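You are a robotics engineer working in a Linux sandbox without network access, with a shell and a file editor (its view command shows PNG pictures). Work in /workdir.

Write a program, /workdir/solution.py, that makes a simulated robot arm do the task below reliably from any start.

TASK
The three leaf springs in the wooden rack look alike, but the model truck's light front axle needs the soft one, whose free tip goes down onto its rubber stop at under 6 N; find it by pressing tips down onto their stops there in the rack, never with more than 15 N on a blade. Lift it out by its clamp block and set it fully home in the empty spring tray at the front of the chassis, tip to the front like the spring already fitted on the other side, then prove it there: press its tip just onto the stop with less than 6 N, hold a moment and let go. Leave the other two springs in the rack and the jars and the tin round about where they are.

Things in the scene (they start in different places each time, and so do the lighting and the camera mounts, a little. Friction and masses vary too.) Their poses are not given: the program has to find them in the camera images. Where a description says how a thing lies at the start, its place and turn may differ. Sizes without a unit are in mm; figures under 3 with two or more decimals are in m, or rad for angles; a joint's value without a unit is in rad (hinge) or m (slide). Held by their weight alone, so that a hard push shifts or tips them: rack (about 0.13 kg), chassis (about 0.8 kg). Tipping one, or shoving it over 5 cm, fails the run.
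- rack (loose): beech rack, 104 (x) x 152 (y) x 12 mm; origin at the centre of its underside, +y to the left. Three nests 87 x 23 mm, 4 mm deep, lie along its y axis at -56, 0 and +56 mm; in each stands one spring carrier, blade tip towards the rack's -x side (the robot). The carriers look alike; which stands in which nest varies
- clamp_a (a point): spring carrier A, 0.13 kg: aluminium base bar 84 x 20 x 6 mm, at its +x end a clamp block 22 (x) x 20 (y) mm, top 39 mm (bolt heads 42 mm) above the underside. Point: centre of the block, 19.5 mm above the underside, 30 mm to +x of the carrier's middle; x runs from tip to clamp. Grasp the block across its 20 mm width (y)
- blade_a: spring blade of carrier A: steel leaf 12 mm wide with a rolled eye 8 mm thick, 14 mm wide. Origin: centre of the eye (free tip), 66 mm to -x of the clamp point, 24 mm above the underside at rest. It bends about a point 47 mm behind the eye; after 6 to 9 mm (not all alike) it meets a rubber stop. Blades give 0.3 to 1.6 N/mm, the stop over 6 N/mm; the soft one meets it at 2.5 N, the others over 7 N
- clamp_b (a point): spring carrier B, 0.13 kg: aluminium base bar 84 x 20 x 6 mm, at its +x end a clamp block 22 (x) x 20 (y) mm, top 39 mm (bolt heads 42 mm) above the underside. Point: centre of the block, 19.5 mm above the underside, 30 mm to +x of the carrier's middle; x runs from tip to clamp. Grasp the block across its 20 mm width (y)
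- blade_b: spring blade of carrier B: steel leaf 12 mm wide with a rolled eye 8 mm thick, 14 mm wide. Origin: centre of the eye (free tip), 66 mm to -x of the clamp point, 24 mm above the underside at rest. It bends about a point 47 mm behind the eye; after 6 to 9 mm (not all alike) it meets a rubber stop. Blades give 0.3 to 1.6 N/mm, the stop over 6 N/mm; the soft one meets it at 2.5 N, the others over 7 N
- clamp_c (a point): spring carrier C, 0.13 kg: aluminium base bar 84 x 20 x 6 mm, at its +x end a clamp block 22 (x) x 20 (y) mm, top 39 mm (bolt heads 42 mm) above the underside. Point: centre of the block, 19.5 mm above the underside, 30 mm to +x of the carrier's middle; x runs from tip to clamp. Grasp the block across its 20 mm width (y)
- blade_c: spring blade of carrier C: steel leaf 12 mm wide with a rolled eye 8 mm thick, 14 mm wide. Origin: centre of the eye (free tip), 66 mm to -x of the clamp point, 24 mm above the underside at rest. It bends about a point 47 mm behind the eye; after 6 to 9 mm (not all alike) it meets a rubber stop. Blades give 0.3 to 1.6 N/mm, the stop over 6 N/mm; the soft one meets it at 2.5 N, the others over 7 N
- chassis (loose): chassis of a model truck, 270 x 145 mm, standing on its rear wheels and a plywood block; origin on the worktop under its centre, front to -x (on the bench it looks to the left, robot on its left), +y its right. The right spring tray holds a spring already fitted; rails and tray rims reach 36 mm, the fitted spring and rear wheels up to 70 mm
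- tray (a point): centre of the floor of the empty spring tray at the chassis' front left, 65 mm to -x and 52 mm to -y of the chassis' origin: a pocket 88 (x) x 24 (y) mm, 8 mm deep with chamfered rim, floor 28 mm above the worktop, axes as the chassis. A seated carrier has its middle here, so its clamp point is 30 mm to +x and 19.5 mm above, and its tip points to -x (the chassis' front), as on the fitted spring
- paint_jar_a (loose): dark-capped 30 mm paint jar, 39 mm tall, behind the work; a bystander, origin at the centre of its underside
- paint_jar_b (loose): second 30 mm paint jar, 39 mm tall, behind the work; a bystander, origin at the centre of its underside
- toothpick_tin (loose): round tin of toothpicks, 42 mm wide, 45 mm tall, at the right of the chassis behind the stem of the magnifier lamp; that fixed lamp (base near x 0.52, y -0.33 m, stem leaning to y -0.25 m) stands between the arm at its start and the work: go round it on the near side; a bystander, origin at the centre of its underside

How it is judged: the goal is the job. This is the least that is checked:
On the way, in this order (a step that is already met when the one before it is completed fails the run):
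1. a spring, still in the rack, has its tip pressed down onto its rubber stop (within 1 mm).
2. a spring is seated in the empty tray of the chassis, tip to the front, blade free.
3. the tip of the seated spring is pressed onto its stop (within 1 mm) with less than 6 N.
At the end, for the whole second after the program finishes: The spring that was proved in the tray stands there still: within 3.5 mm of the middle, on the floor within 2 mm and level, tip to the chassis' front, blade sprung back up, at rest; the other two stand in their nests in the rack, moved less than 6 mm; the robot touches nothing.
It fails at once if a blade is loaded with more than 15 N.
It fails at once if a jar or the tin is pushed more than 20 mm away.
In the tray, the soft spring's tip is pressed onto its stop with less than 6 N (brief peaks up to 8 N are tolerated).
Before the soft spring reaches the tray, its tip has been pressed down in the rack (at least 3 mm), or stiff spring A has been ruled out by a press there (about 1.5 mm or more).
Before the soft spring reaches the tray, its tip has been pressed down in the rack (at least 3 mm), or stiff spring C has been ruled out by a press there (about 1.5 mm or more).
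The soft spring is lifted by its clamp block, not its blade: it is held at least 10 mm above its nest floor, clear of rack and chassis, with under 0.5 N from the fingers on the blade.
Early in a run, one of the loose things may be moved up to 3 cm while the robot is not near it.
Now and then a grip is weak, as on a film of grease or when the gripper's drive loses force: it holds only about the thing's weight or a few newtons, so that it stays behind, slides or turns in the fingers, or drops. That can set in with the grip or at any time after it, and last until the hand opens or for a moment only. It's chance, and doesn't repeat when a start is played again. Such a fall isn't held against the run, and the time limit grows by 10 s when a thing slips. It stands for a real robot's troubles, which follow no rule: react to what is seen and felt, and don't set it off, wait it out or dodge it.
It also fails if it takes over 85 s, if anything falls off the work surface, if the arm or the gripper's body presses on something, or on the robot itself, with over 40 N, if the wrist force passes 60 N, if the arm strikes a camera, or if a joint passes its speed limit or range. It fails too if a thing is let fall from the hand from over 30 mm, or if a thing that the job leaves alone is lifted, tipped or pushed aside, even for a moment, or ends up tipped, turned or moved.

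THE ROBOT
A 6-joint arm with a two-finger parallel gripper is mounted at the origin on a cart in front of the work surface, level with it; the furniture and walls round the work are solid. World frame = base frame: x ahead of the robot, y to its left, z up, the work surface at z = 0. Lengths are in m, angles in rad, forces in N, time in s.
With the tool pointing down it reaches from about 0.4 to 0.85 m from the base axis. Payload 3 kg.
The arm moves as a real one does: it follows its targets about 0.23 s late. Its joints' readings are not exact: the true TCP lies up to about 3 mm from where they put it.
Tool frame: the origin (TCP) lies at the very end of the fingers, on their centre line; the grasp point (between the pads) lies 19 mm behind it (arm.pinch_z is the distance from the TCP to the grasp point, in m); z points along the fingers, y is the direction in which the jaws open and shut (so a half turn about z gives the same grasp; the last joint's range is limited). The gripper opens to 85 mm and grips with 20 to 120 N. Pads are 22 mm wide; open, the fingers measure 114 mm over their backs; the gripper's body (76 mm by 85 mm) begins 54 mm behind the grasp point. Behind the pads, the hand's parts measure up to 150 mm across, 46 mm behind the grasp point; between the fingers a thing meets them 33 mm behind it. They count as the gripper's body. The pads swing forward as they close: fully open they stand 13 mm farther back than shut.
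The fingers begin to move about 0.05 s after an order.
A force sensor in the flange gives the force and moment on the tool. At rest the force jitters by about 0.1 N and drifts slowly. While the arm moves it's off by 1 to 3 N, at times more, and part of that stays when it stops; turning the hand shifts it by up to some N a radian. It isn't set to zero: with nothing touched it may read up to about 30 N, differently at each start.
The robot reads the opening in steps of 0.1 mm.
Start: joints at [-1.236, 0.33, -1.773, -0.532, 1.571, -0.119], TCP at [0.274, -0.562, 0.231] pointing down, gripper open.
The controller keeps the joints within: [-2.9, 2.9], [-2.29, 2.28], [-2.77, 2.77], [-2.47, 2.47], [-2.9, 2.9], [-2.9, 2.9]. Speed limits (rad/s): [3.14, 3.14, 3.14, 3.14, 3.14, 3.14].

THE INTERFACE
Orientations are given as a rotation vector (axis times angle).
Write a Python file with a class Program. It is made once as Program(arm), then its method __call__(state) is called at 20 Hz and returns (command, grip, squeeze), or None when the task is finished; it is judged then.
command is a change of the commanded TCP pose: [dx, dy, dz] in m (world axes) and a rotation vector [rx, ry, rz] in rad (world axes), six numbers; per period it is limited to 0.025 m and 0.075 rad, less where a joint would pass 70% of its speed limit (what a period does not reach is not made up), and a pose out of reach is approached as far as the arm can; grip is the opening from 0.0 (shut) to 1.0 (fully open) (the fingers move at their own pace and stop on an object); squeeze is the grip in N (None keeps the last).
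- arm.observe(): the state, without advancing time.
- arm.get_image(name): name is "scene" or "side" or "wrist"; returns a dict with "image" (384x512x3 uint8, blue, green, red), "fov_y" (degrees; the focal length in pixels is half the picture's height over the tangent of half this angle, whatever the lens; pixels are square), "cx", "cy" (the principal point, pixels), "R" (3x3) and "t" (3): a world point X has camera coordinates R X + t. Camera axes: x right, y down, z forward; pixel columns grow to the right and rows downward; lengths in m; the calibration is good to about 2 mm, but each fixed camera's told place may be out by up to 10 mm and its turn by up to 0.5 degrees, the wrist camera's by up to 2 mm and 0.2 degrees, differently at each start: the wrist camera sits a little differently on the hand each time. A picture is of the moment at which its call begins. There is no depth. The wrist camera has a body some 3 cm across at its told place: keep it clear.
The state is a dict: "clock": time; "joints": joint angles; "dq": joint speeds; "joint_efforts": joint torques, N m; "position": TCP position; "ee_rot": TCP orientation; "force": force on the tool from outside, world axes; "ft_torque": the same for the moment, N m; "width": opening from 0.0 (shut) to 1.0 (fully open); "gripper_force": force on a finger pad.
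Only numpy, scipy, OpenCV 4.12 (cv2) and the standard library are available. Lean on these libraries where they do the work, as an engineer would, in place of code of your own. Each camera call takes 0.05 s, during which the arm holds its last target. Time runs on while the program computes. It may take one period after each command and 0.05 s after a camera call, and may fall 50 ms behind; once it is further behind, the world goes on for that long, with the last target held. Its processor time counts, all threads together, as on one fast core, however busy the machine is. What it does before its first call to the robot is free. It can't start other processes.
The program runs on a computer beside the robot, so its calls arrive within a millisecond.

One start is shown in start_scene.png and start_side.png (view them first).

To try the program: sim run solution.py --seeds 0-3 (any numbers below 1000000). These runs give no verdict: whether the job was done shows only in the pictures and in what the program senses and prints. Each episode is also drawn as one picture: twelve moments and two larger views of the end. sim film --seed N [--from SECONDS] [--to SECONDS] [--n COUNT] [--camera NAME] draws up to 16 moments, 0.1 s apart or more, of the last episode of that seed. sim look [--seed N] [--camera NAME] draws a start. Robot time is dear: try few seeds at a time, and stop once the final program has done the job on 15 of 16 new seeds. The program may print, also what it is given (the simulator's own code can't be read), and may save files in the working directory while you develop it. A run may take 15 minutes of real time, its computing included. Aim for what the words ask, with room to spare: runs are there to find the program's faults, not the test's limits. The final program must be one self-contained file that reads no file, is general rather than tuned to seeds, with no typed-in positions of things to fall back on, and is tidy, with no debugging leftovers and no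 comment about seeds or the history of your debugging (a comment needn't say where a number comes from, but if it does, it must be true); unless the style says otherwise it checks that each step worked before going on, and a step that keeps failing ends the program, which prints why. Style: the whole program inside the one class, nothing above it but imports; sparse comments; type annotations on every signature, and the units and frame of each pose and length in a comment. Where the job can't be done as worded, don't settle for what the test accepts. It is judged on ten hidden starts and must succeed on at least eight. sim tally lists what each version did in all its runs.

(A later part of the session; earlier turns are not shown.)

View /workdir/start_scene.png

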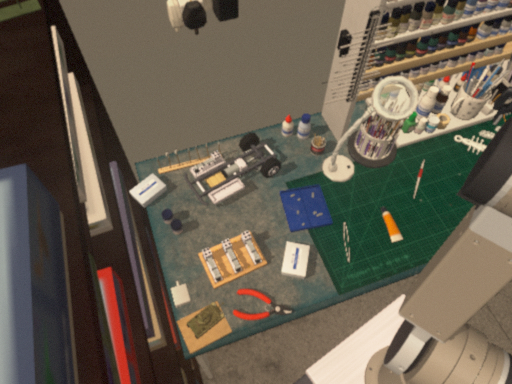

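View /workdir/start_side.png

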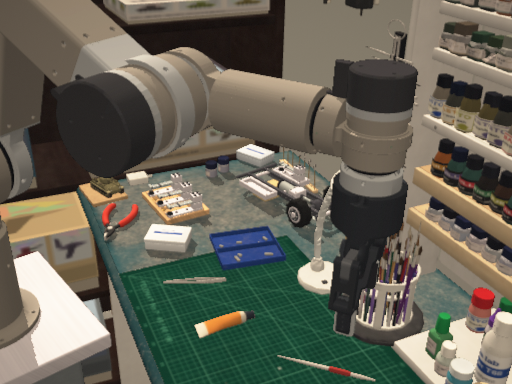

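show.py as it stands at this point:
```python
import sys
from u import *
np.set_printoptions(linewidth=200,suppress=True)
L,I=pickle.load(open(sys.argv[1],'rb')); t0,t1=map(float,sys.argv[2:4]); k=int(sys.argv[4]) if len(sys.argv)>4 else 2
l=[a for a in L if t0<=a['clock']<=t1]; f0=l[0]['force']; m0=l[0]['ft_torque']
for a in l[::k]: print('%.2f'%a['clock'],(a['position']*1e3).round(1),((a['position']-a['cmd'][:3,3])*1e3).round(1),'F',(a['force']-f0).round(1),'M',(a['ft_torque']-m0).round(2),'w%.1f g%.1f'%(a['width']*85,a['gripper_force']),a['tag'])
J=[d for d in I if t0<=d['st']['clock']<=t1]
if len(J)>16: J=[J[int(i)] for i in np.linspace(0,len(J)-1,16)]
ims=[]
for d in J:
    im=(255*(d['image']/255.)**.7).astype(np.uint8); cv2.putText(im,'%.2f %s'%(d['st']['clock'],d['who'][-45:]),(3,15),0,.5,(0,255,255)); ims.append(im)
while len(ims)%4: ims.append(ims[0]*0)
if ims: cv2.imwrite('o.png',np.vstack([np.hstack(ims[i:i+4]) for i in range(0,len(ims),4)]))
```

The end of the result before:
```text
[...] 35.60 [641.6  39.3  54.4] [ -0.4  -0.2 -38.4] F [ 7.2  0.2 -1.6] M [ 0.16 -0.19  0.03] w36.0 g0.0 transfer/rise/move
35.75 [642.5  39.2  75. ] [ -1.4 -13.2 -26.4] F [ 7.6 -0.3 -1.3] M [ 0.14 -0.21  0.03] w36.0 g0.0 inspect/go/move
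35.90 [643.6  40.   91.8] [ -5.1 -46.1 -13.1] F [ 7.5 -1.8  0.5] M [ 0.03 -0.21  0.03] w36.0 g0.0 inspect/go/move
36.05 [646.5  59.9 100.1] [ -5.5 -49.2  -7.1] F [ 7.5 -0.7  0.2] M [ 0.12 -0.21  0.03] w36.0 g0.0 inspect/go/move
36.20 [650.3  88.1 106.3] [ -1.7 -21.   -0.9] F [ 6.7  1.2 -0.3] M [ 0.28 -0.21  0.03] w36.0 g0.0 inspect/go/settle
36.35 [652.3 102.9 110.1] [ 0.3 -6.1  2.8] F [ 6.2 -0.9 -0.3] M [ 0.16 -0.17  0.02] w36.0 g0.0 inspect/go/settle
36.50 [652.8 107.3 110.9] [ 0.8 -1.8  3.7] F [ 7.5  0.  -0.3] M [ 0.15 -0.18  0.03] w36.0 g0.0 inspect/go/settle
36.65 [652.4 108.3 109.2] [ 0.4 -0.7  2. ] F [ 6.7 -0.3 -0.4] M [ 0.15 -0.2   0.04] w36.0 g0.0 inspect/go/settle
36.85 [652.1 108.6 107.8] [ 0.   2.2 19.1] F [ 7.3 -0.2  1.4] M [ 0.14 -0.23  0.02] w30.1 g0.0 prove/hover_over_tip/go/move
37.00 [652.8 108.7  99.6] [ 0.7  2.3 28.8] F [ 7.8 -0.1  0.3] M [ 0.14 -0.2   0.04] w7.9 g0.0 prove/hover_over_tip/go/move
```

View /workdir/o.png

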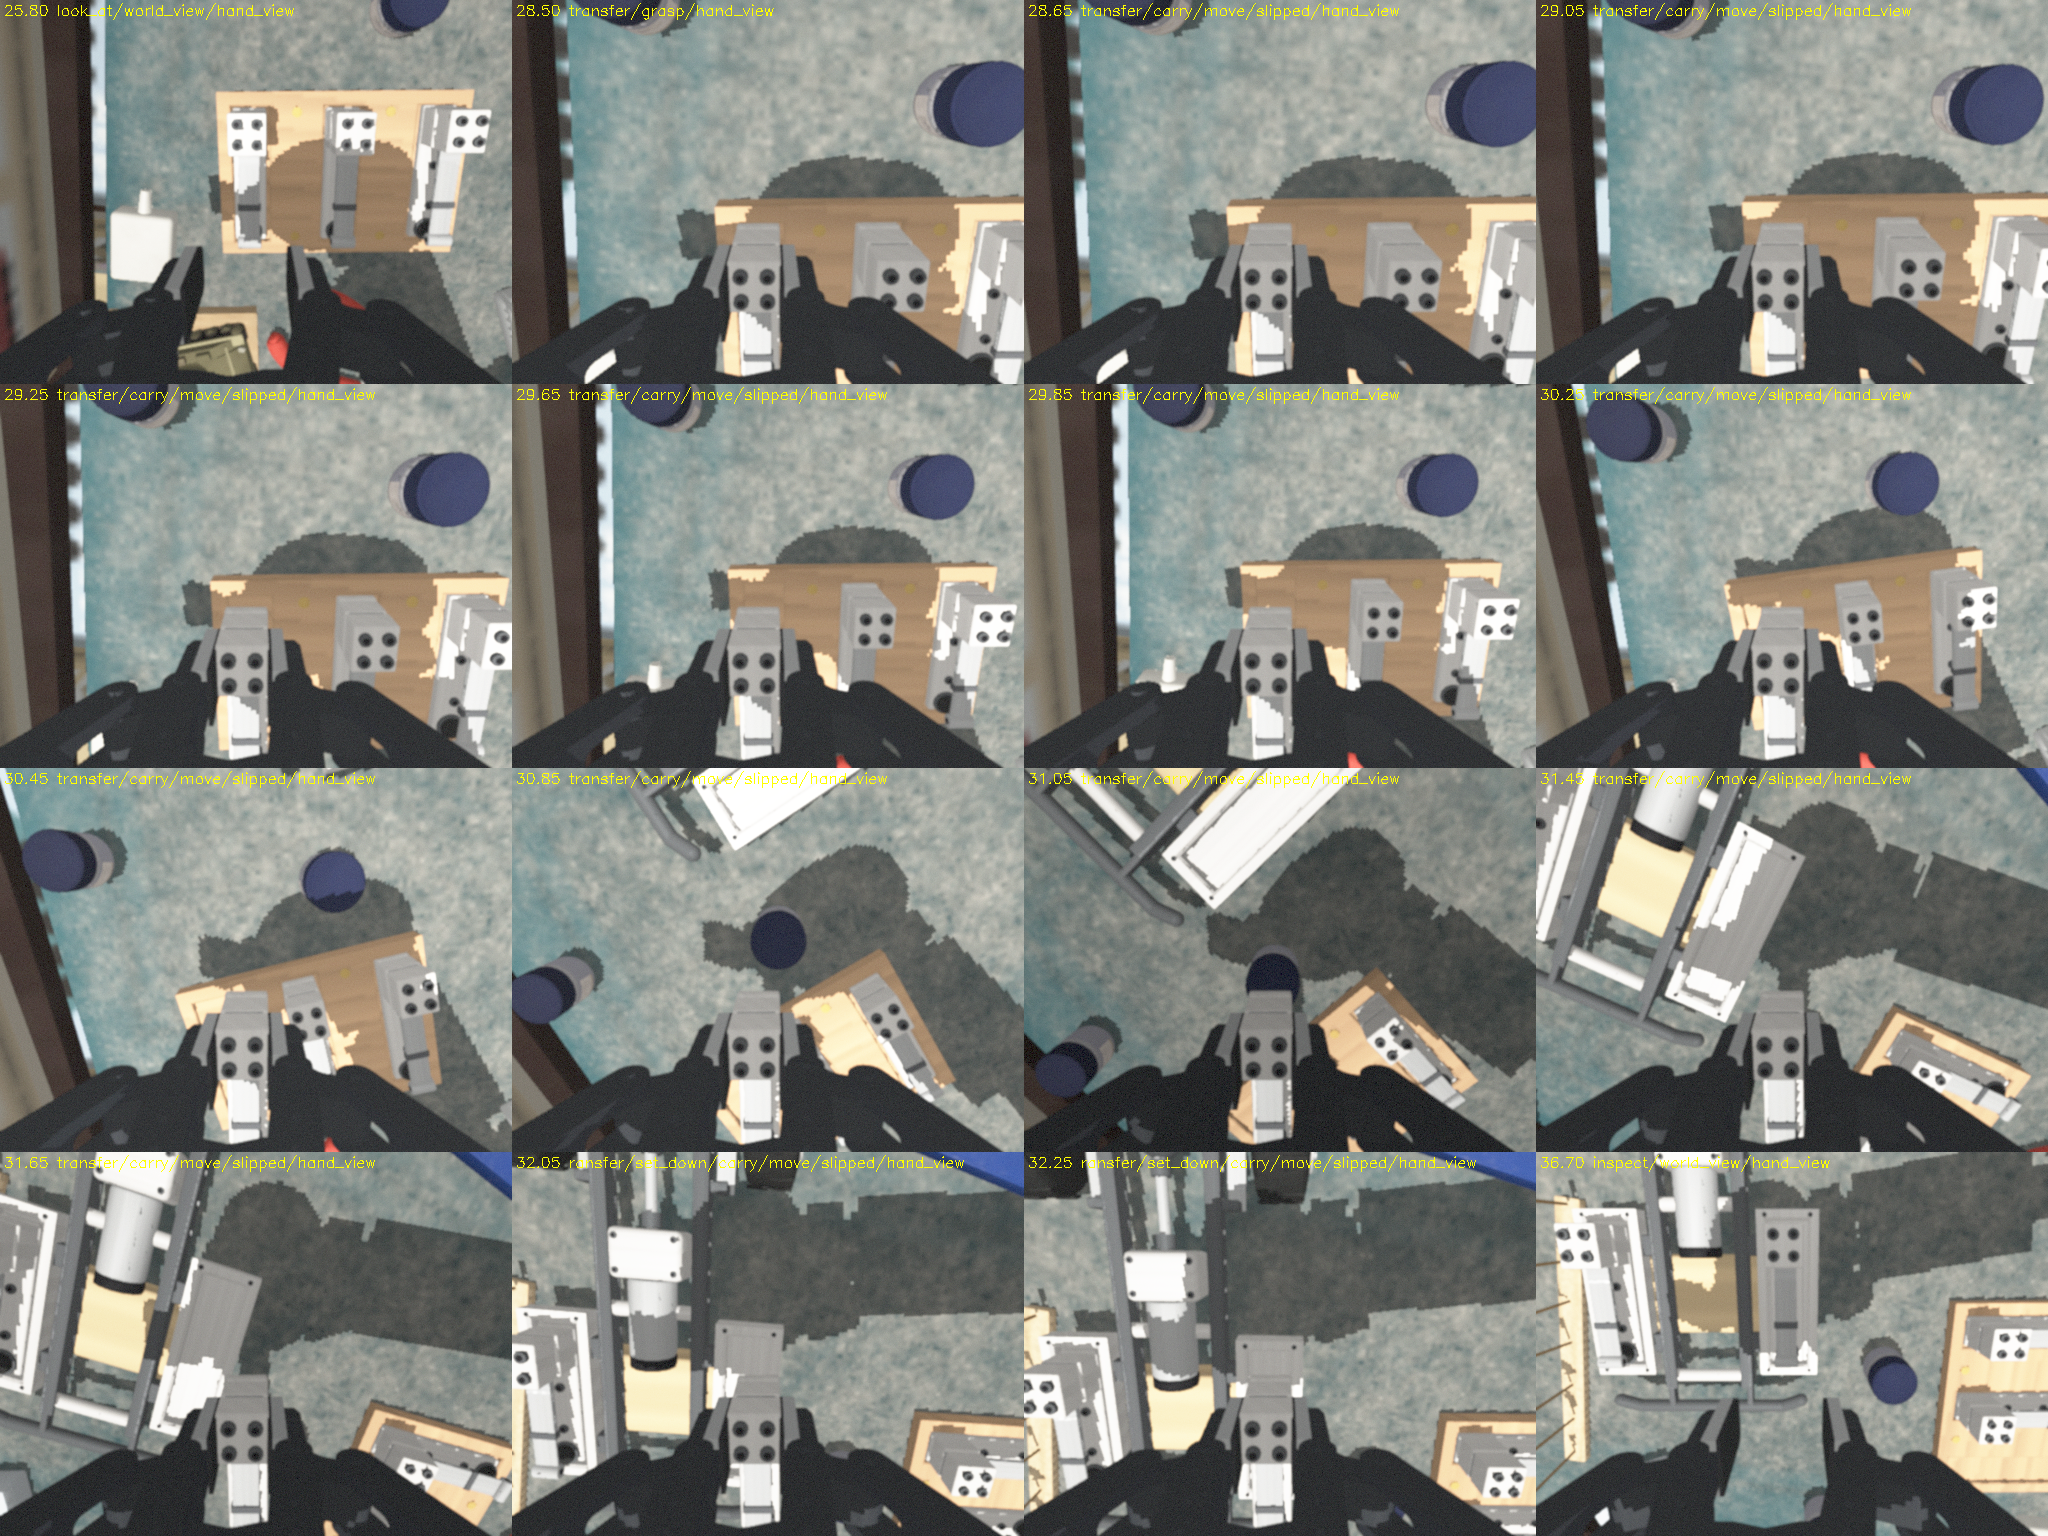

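```bash
cd /workdir; sim run t.py --seeds 3-10 | grep -v drawn
```

```text
seed 3: ran (33.0 s)
  peaks (forces smoothed over 0.04 s; joint_speed as a share of its limit): {'wrist_N': 6.89, 'joint_speed': 0.4}
  printed:
    Nest 0: 6.3 N at 4.4 mm, short of the stop
    Nest 1: 2.4 N at 7.6 mm, on the stop
    The spring slipped in the fingers
    Stopped: lost
    round_lamp@0.0 find_carriers@1.2 find_soft@3.4 find_tray@14.5 look_at@17.5 transfer@20.2 inspect@28.9 @31.6
    /workdir/d/r_23870475946.pkl worktop -0.8 shift 1.3 peak rack 6.7 tray 0.0
seed 4: ran (33.2 s)
  peaks (forces smoothed over 0.04 s; joint_speed as a share of its limit): {'wrist_N': 4.7, 'joint_speed': 0.42}
  printed:
    Nest 0: 2.4 N at 7.5 mm, on the stop
    seat [0.5 0.5 0. ] [0.  0.  0.1]
    Proved: stop met at 2.5 N, held at 4.6 N
    round_lamp@0.0 find_carriers@1.2 find_soft@3.4 find_tray@10.6 look_at@12.9 transfer@14.9 inspect@24.4 prove@25.4 @31.9
    /workdir/d/r_23872680703.pkl worktop -0.9 shift 1.4 peak rack 3.6 tray 4.6
seed 5: ran (44.6 s)
  peaks (forces smoothed over 0.04 s; joint_speed as a share of its limit): {'wrist_N': 7.14, 'joint_speed': 0.35}
  printed:
    Nest 0: 6.2 N at 6.8 mm, short of the stop
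    Nest 1: 6.5 N at 4.6 mm, short of the stop
    Nest 2: 2.4 N at 7.6 mm, on the stop
    seat [0.4 0.  0. ] [ 0.   0.  -0.4]
    Proved: stop met at 2.4 N, held at 4.4 N
    round_lamp@0.0 find_carriers@1.2 find_soft@3.3 find_tray@20.6 look_at@23.3 transfer@25.6 inspect@35.5 prove@36.5 @43.3
    /workdir/d/r_23888216531.pkl worktop -0.8 shift 1.1 peak rack 7.0 tray 4.4
seed 6: ran (34.05 s)
  peaks (forces smoothed over 0.04 s; joint_speed as a share of its limit): {'wrist_N': 4.23, 'joint_speed': 0.44}
  printed:
    Nest 0: 2.5 N at 7.5 mm, on the stop
    seat [0.8 0.9 0. ] [ 0.   0.  -0.1]
    Proved: stop met at 2.4 N, held at 4.2 N
    round_lamp@0.0 find_carriers@1.2 find_soft@3.2 find_tray@10.4 look_at@13.0 transfer@15.2 inspect@25.0 prove@25.9 @32.8
    /workdir/d/r_23874038562.pkl worktop -1.1 shift 0.7 peak rack 3.9 tray 4.2
seed 7: ran (38.9 s)
  peaks (forces smoothed over 0.04 s; joint_speed as a share of its limit): {'wrist_N': 6.92, 'joint_speed': 0.33}
  printed:
    Nest 0: 6.4 N at 4.5 mm, short of the stop
    Nest 1: 2.4 N at 7.6 mm, on the stop
    seat [0.7 0.5 0. ] [0.  0.  0.1]
    Proved: stop met at 2.4 N, held at 4.3 N
    round_lamp@0.0 find_carriers@1.2 find_soft@3.8 find_tray@14.8 look_at@17.4 transfer@19.8 inspect@29.9 prove@30.9 @37.6
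    /workdir/d/r_23933390531.pkl worktop -0.6 shift 2.0 peak rack 6.9 tray 4.3
seed 8: ran (34.3 s)
  peaks (forces smoothed over 0.04 s; joint_speed as a share of its limit): {'wrist_N': 4.66, 'joint_speed': 0.43}
  printed:
    Nest 0: 2.4 N at 7.6 mm, on the stop
    seat [0.5 0.4 0. ] [ 0.   0.  -0.1]
    Proved: stop met at 2.5 N, held at 4.6 N
    round_lamp@0.0 find_carriers@1.2 find_soft@3.1 find_tray@10.2 look_at@12.8 transfer@14.9 inspect@25.4 prove@26.4 @33.0
    /workdir/d/r_23942157988.pkl worktop -1.1 shift 2.0 peak rack 3.8 tray 4.6
seed 9: ran (41.7 s)
  peaks (forces smoothed over 0.04 s; joint_speed as a share of its limit): {'wrist_N': 6.53, 'joint_speed': 0.38}
  printed:
    Nest 0: 6.2 N at 6.6 mm, short of the stop
    Nest 1: 2.5 N at 7.5 mm, on the stop
    seat [0.7 0.9 0. ] [0.  0.  0.1]
    Proved: stop met at 2.4 N, held at 4.2 N
    round_lamp@0.0 find_carriers@1.2 find_soft@3.5 find_tray@16.0 look_at@19.1 transfer@21.9 inspect@32.4 prove@33.6 @40.4
    /workdir/d/r_23953228134.pkl worktop -0.9 shift 0.6 peak rack 6.3 tray 4.2
seed 10: ran (35.1 s)
  peaks (forces smoothed over 0.04 s; joint_speed as a share of its limit): {'wrist_N': 4.45, 'joint_speed': 0.44}
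  printed:
    Nest 0: 2.5 N at 7.5 mm, on the stop
    seat [0.6 1.  0. ] [0.  0.  0.3]
    Proved: stop met at 2.4 N, held at 4.4 N
    round_lamp@0.0 find_carriers@1.2 find_soft@3.3 find_tray@10.6 look_at@13.3 transfer@15.8 inspect@26.0 prove@26.9 @33.8
    /workdir/d/r_23943728018.pkl worktop -1.1 shift 2.5 peak rack 3.9 tray 4.4
8 run
```

```bash
cd /workdir; python3 show.py d/r_23870475946.pkl 22.5 32 3; sim film --seed 3 --from 23 --to 30 --n 12 --camera side
```

View /workdir/o.png

```text
22.50 [567.8 121.5  23.5] [ 0.1 -0.2  1.3] F [0. 0. 0.] M [0. 0. 0.] w36.0 g0.0 transfer/grasp/settle
22.65 [567.8 121.5  23. ] [ 0.1 -0.2  0.8] F [ 0.  -0.4  0.3] M [-0.    0.01  0.01] w30.1 g0.0 transfer/grasp/wait
22.80 [568.  121.6  23.1] [ 0.4 -0.2  0.9] F [ 0.7  0.2 -0.4] M [0.   0.04 0.01] w18.9 g51.9 transfer/grasp/wait
22.95 [568.  121.6  23.1] [ 0.3 -0.2  0.9] F [ 0.4  0.5 -0.5] M [0.03 0.03 0.02] w18.9 g51.8 transfer/grasp/wait
23.15 [568.  121.6  23.1] [ 0.3 -0.2 -4.8] F [ 0.5  0.4 -0.5] M [0.02 0.   0.01] w19.9 g3.7 transfer/carry/move
23.35 [568.  121.5  23.6] [  0.3  -0.2 -12.9] F [ 0.3 -0.2 -0.7] M [ 0.01  0.03 -0.  ] w19.9 g3.6 transfer/carry/move
23.55 [568.6 121.6  31.6] [  0.6  -0.2 -10.6] F [ 0.3  0.3 -0.8] M [0.05 0.04 0.  ] w19.9 g2.8 transfer/set_down/carry/move
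23.75 [569.2 121.7  41.2] [ 1.2 -0.1 -1. ] F [-0.   0.6 -0.8] M [ 0.04  0.03 -0.  ] w19.8 g3.6 transfer/set_down/settle
23.90 [568.6 121.6  42.6] [ 0.7 -0.2  0.4] F [ 0.3  0.2 -0.4] M [-0.01 -0.01  0.02] w19.8 g3.6 transfer/set_down/settle
24.05 [568.4 121.6  42.8] [ 0.4 -0.2  1. ] F [ 0.6  0.2 -0.4] M [ 0.   -0.02  0.01] w19.8 g3.6 transfer/set_down/sink
24.20 [568.3 121.6  42.8] [ 0.3 -0.2  2.2] F [ 0.6  0.4 -0.6] M [ 0.02 -0.03  0.02] w19.8 g3.6 transfer/set_down/sink
24.35 [568.3 121.6  42.8] [ 0.3 -0.2  3.4] F [ 0.6  0.5 -0.5] M [ 0.02 -0.03  0.  ] w19.8 g3.6 transfer/set_down/sink
24.50 [568.3 121.6  42.8] [ 0.4 -0.2  4.7] F [ 0.4  0.6 -0.6] M [ 0.01 -0.03  0.01] w19.8 g3.6 transfer/set_down/sink
24.65 [568.3 121.6  41.5] [ 0.4 -0.2  4.5] F [ 0.8  0.4 -0. ] M [0.02 0.03 0.01] w19.8 g4.2 transfer/set_down/sink
24.80 [568.1 121.6  39.3] [ 0.2 -0.2  3.5] F [ 0.3 -0.1 -0.4] M [-0.02  0.01  0.01] w19.8 g4.8 transfer/set_down/sink
24.95 [568.  121.5  37.6] [ 0.  -0.2  3. ] F [0.4 0.3 0.4] M [-0.06 -0.01  0.02] w19.8 g3.6 transfer/set_down/sink
25.10 [567.9 121.6  36.1] [-0.  -0.2  2.7] F [-0.   0.7  0.7] M [-0.06  0.01  0.02] w19.8 g3.6 transfer/set_down/sink
25.25 [567.8 121.5  34.8] [-0.1 -0.2  2.6] F [0.7 0.6 0.2] M [-0.05  0.01  0.02] w19.8 g3.6 transfer/set_down/sink
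25.40 [567.8 121.5  33.6] [-0.2 -0.2  2.1] F [ 0.1 -0.   0.4] M [-0.08 -0.    0.01] w19.8 g3.6 transfer/set_down/sink
25.55 [567.7 121.5  32.5] [-0.3 -0.3  1.4] F [0.2 0.2 0.2] M [-0.07  0.01  0.03] w19.8 g3.6 transfer/set_down/sink
25.70 [567.7 121.5  31.8] [-0.3 -0.3  1. ] F [ 0.2 -0.7  0.5] M [-0.11  0.    0.02] w19.8 g3.6 transfer/set_down/sink
25.85 [567.6 121.5  31.4] [-0.3 -0.3  0.9] F [ 0.6 -0.5  0.6] M [-0.1  -0.01  0.03] w19.8 g3.6 transfer/set_down/sink
26.00 [567.6 121.5  31. ] [-0.4 -0.3  0.8] F [0.5 0.  0.1] M [-0.08 -0.01  0.02] w19.8 g3.6 transfer/set_down/sink
26.15 [567.6 121.5  30.7] [-0.4 -0.3  0.8] F [0.7 0.5 0.2] M [-0.07 -0.    0.02] w19.8 g3.6 transfer/set_down/sink
26.30 [567.5 121.5  30.4] [-0.4 -0.3  0.8] F [ 0.2  0.3 -0. ] M [-0.09  0.02 -0.  ] w19.8 g3.6 transfer/set_down/sink
26.45 [567.5 121.5  30. ] [-0.4 -0.3  0.8] F [0.4 0.5 0.3] M [-0.05  0.02  0.  ] w19.8 g3.6 transfer/set_down/sink
26.60 [567.5 121.5  29.7] [-0.5 -0.3  0.7] F [0.5 0.3 0.6] M [-0.06 -0.01  0.02] w19.8 g3.6 transfer/set_down/sink
26.75 [567.5 121.5  29.4] [-0.5 -0.3  0.7] F [0.6 0.2 0.2] M [-0.06  0.    0.02] w19.8 g3.6 transfer/set_down/sink
26.90 [567.4 121.5  29.1] [-0.5 -0.3  0.7] F [ 0.2 -0.1  0.3] M [-0.04 -0.    0.03] w19.8 g3.6 transfer/set_down/sink
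27.05 [567.5 121.5  28.8] [-0.5 -0.3  0.7] F [ 0.4  0.  -0.3] M [-0.03  0.05  0.02] w19.8 g3.5 transfer/set_down/sink
27.20 [568.1 121.6  28.9] [ 0.1 -0.2  1.1] F [-0.  -0.2 -0.2] M [ 0.02  0.05 -0.  ] w19.8 g3.6 transfer/set_down/sink
27.35 [568.1 121.6  28.7] [ 0.2 -0.2  1.2] F [ 0.2 -0.1  0.3] M [0.04 0.02 0.01] w19.8 g3.6 transfer/set_down/sink
27.50 [568.1 121.6  28.3] [ 0.1 -0.2  1.1] F [-0.2  0.2 -0.4] M [0.01 0.03 0.  ] w19.8 g3.7 transfer/set_down/sink
27.65 [568.  121.6  28. ] [ 0.1 -0.2  1.1] F [-0.2 -0.5 -0.5] M [-0.    0.02  0.02] w19.8 g3.7 transfer/set_down/sink
27.80 [568.  121.6  27.7] [ 0.1 -0.2  1.1] F [-0.2 -0.3 -0.2] M [-0.01  0.03  0.  ] w19.9 g3.6 transfer/set_down/sink
27.95 [568.  121.6  27.4] [ 0.  -0.2  1.1] F [-0.  -0.8  0.1] M [-0.01  0.02  0.  ] w19.9 g3.6 transfer/set_down/sink
28.10 [567.9 121.5  27. ] [-0.  -0.2  0.8] F [-0.3 -0.6  0.1] M [-0.01  0.01  0.01] w19.9 g3.6 transfer/wait
28.25 [567.9 121.5  26.8] [-0.1 -0.2  0.6] F [ 0.2 -0.8 -0.1] M [-0.    0.02  0.  ] w35.9 g0.0 transfer/wait
28.40 [567.9 121.5  26.7] [-0.  -0.2  0.5] F [ 0.2 -0.5 -0.2] M [-0.    0.03 -0.  ] w36.0 g0.0 transfer/wait
28.55 [567.8 121.8  26.7] [ -0.1   0.1 -21.7] F [ 0.3 -0.1 -0.3] M [0.01 0.01 0.01] w36.0 g0.0 transfer/rise/move
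28.70 [568.2 122.1  34.2] [  0.2   0.3 -36.3] F [ 0.4  0.9 -2.2] M [0.02 0.04 0.01] w36.0 g0.0 transfer/rise/move
28.85 [568.6 122.1  52.9] [  0.6   0.3 -39.7] F [-0.1 -0.7 -0.7] M [ 0.    0.01 -0.01] w36.0 g0.0 transfer/rise/move
29.00 [568.6 122.1  73.8] [ -2.6   0.5 -26.4] F [ 0.7  0.2 -0.1] M [0.03 0.02 0.  ] w36.0 g0.0 inspect/go/move
29.15 [569.9 122.2  90.8] [-6.7  1.  -9.8] F [ 0.4  1.1 -1. ] M [0.01 0.03 0.02] w36.0 g0.0 inspect/go/move
29.30 [573.2 122.5  97.2] [-9.8  1.6 -3.8] F [-0.3  0.1  0.3] M [ 0.    0.02 -0.  ] w36.0 g0.0 inspect/go/move
29.45 [578.7 123.  101.1] [-12.1   2.6  -0.4] F [ 0.6  0.7 -0.2] M [0.   0.03 0.01] w36.0 g0.0 inspect/go/move
29.60 [586.3 123.6 105.5] [-13.8   3.7   3.4] F [-0.   0.4 -0.7] M [0.02 0.03 0.02] w36.0 g0.0 inspect/go/move
29.75 [594.1 124.2 106.4] [-16.5   5.    3.7] F [ 1.   0.4 -0.9] M [0.01 0.03 0.02] w36.0 g0.0 inspect/go/move
29.90 [603.3 125.  107.1] [-18.5   6.5   3.7] F [ 1.3 -0.5 -0.2] M [0.01 0.02 0.02] w36.0 g0.0 inspect/go/move
30.05 [613.7 125.2 107.9] [-19.5   7.4   3.7] F [ 0.9  0.4 -0.6] M [-0.    0.03  0.03] w36.0 g0.0 inspect/go/move
30.20 [624.8 124.6 108.7] [-19.2   7.4   3.7] F [ 0.1 -0.4 -0.5] M [0.02 0.03 0.03] w36.0 g0.0 inspect/go/move
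30.35 [635.9 124.1 109.5] [-17.9   7.5   3.9] F [ 0.4 -0.4  0.2] M [0.01 0.01 0.04] w36.0 g0.0 inspect/go/move
30.50 [646.3 123.6 110.2] [-15.7   7.5   4.1] F [ 0.3 -0.  -1.6] M [0.02 0.02 0.04] w36.0 g0.0 inspect/go/move
30.65 [655.6 123.1 110.8] [-13.2   7.4   4.3] F [ 1.4 -1.   0.3] M [0.01 0.01 0.04] w36.0 g0.0 inspect/go/move
30.80 [663.6 122.7 111.4] [-10.9   7.4   4.5] F [1.3 0.1 0.4] M [-0.01  0.01  0.05] w36.0 g0.0 inspect/go/move
30.95 [670.2 122.4 111.8] [-9.3  7.4  4.6] F [ 1.1  0.1 -0.1] M [0.02 0.01 0.02] w36.0 g0.0 inspect/go/move
31.10 [675.8 122.1 112.2] [-3.7  7.1  5. ] F [ 1.6 -0.8 -0.4] M [-0.    0.01  0.04] w36.0 g0.0 inspect/go/settle
31.25 [678.8 121.6 112.1] [-0.7  6.5  4.9] F [ 0.9  0.2 -0.4] M [0.02 0.02 0.06] w36.0 g0.0 inspect/go/settle
31.40 [679.4 118.6 110. ] [-0.1  3.6  2.7] F [1.5 0.5 0. ] M [-0.   -0.01  0.04] w36.0 g0.0 inspect/go/settle
31.55 [679.6 116.5 108.8] [0.1 1.4 1.5] F [ 1.8  0.4 -0.4] M [0.01 0.01 0.04] w36.0 g0.0 inspect/go/settle
picture: /workdir/pics/part_0_3.png
```

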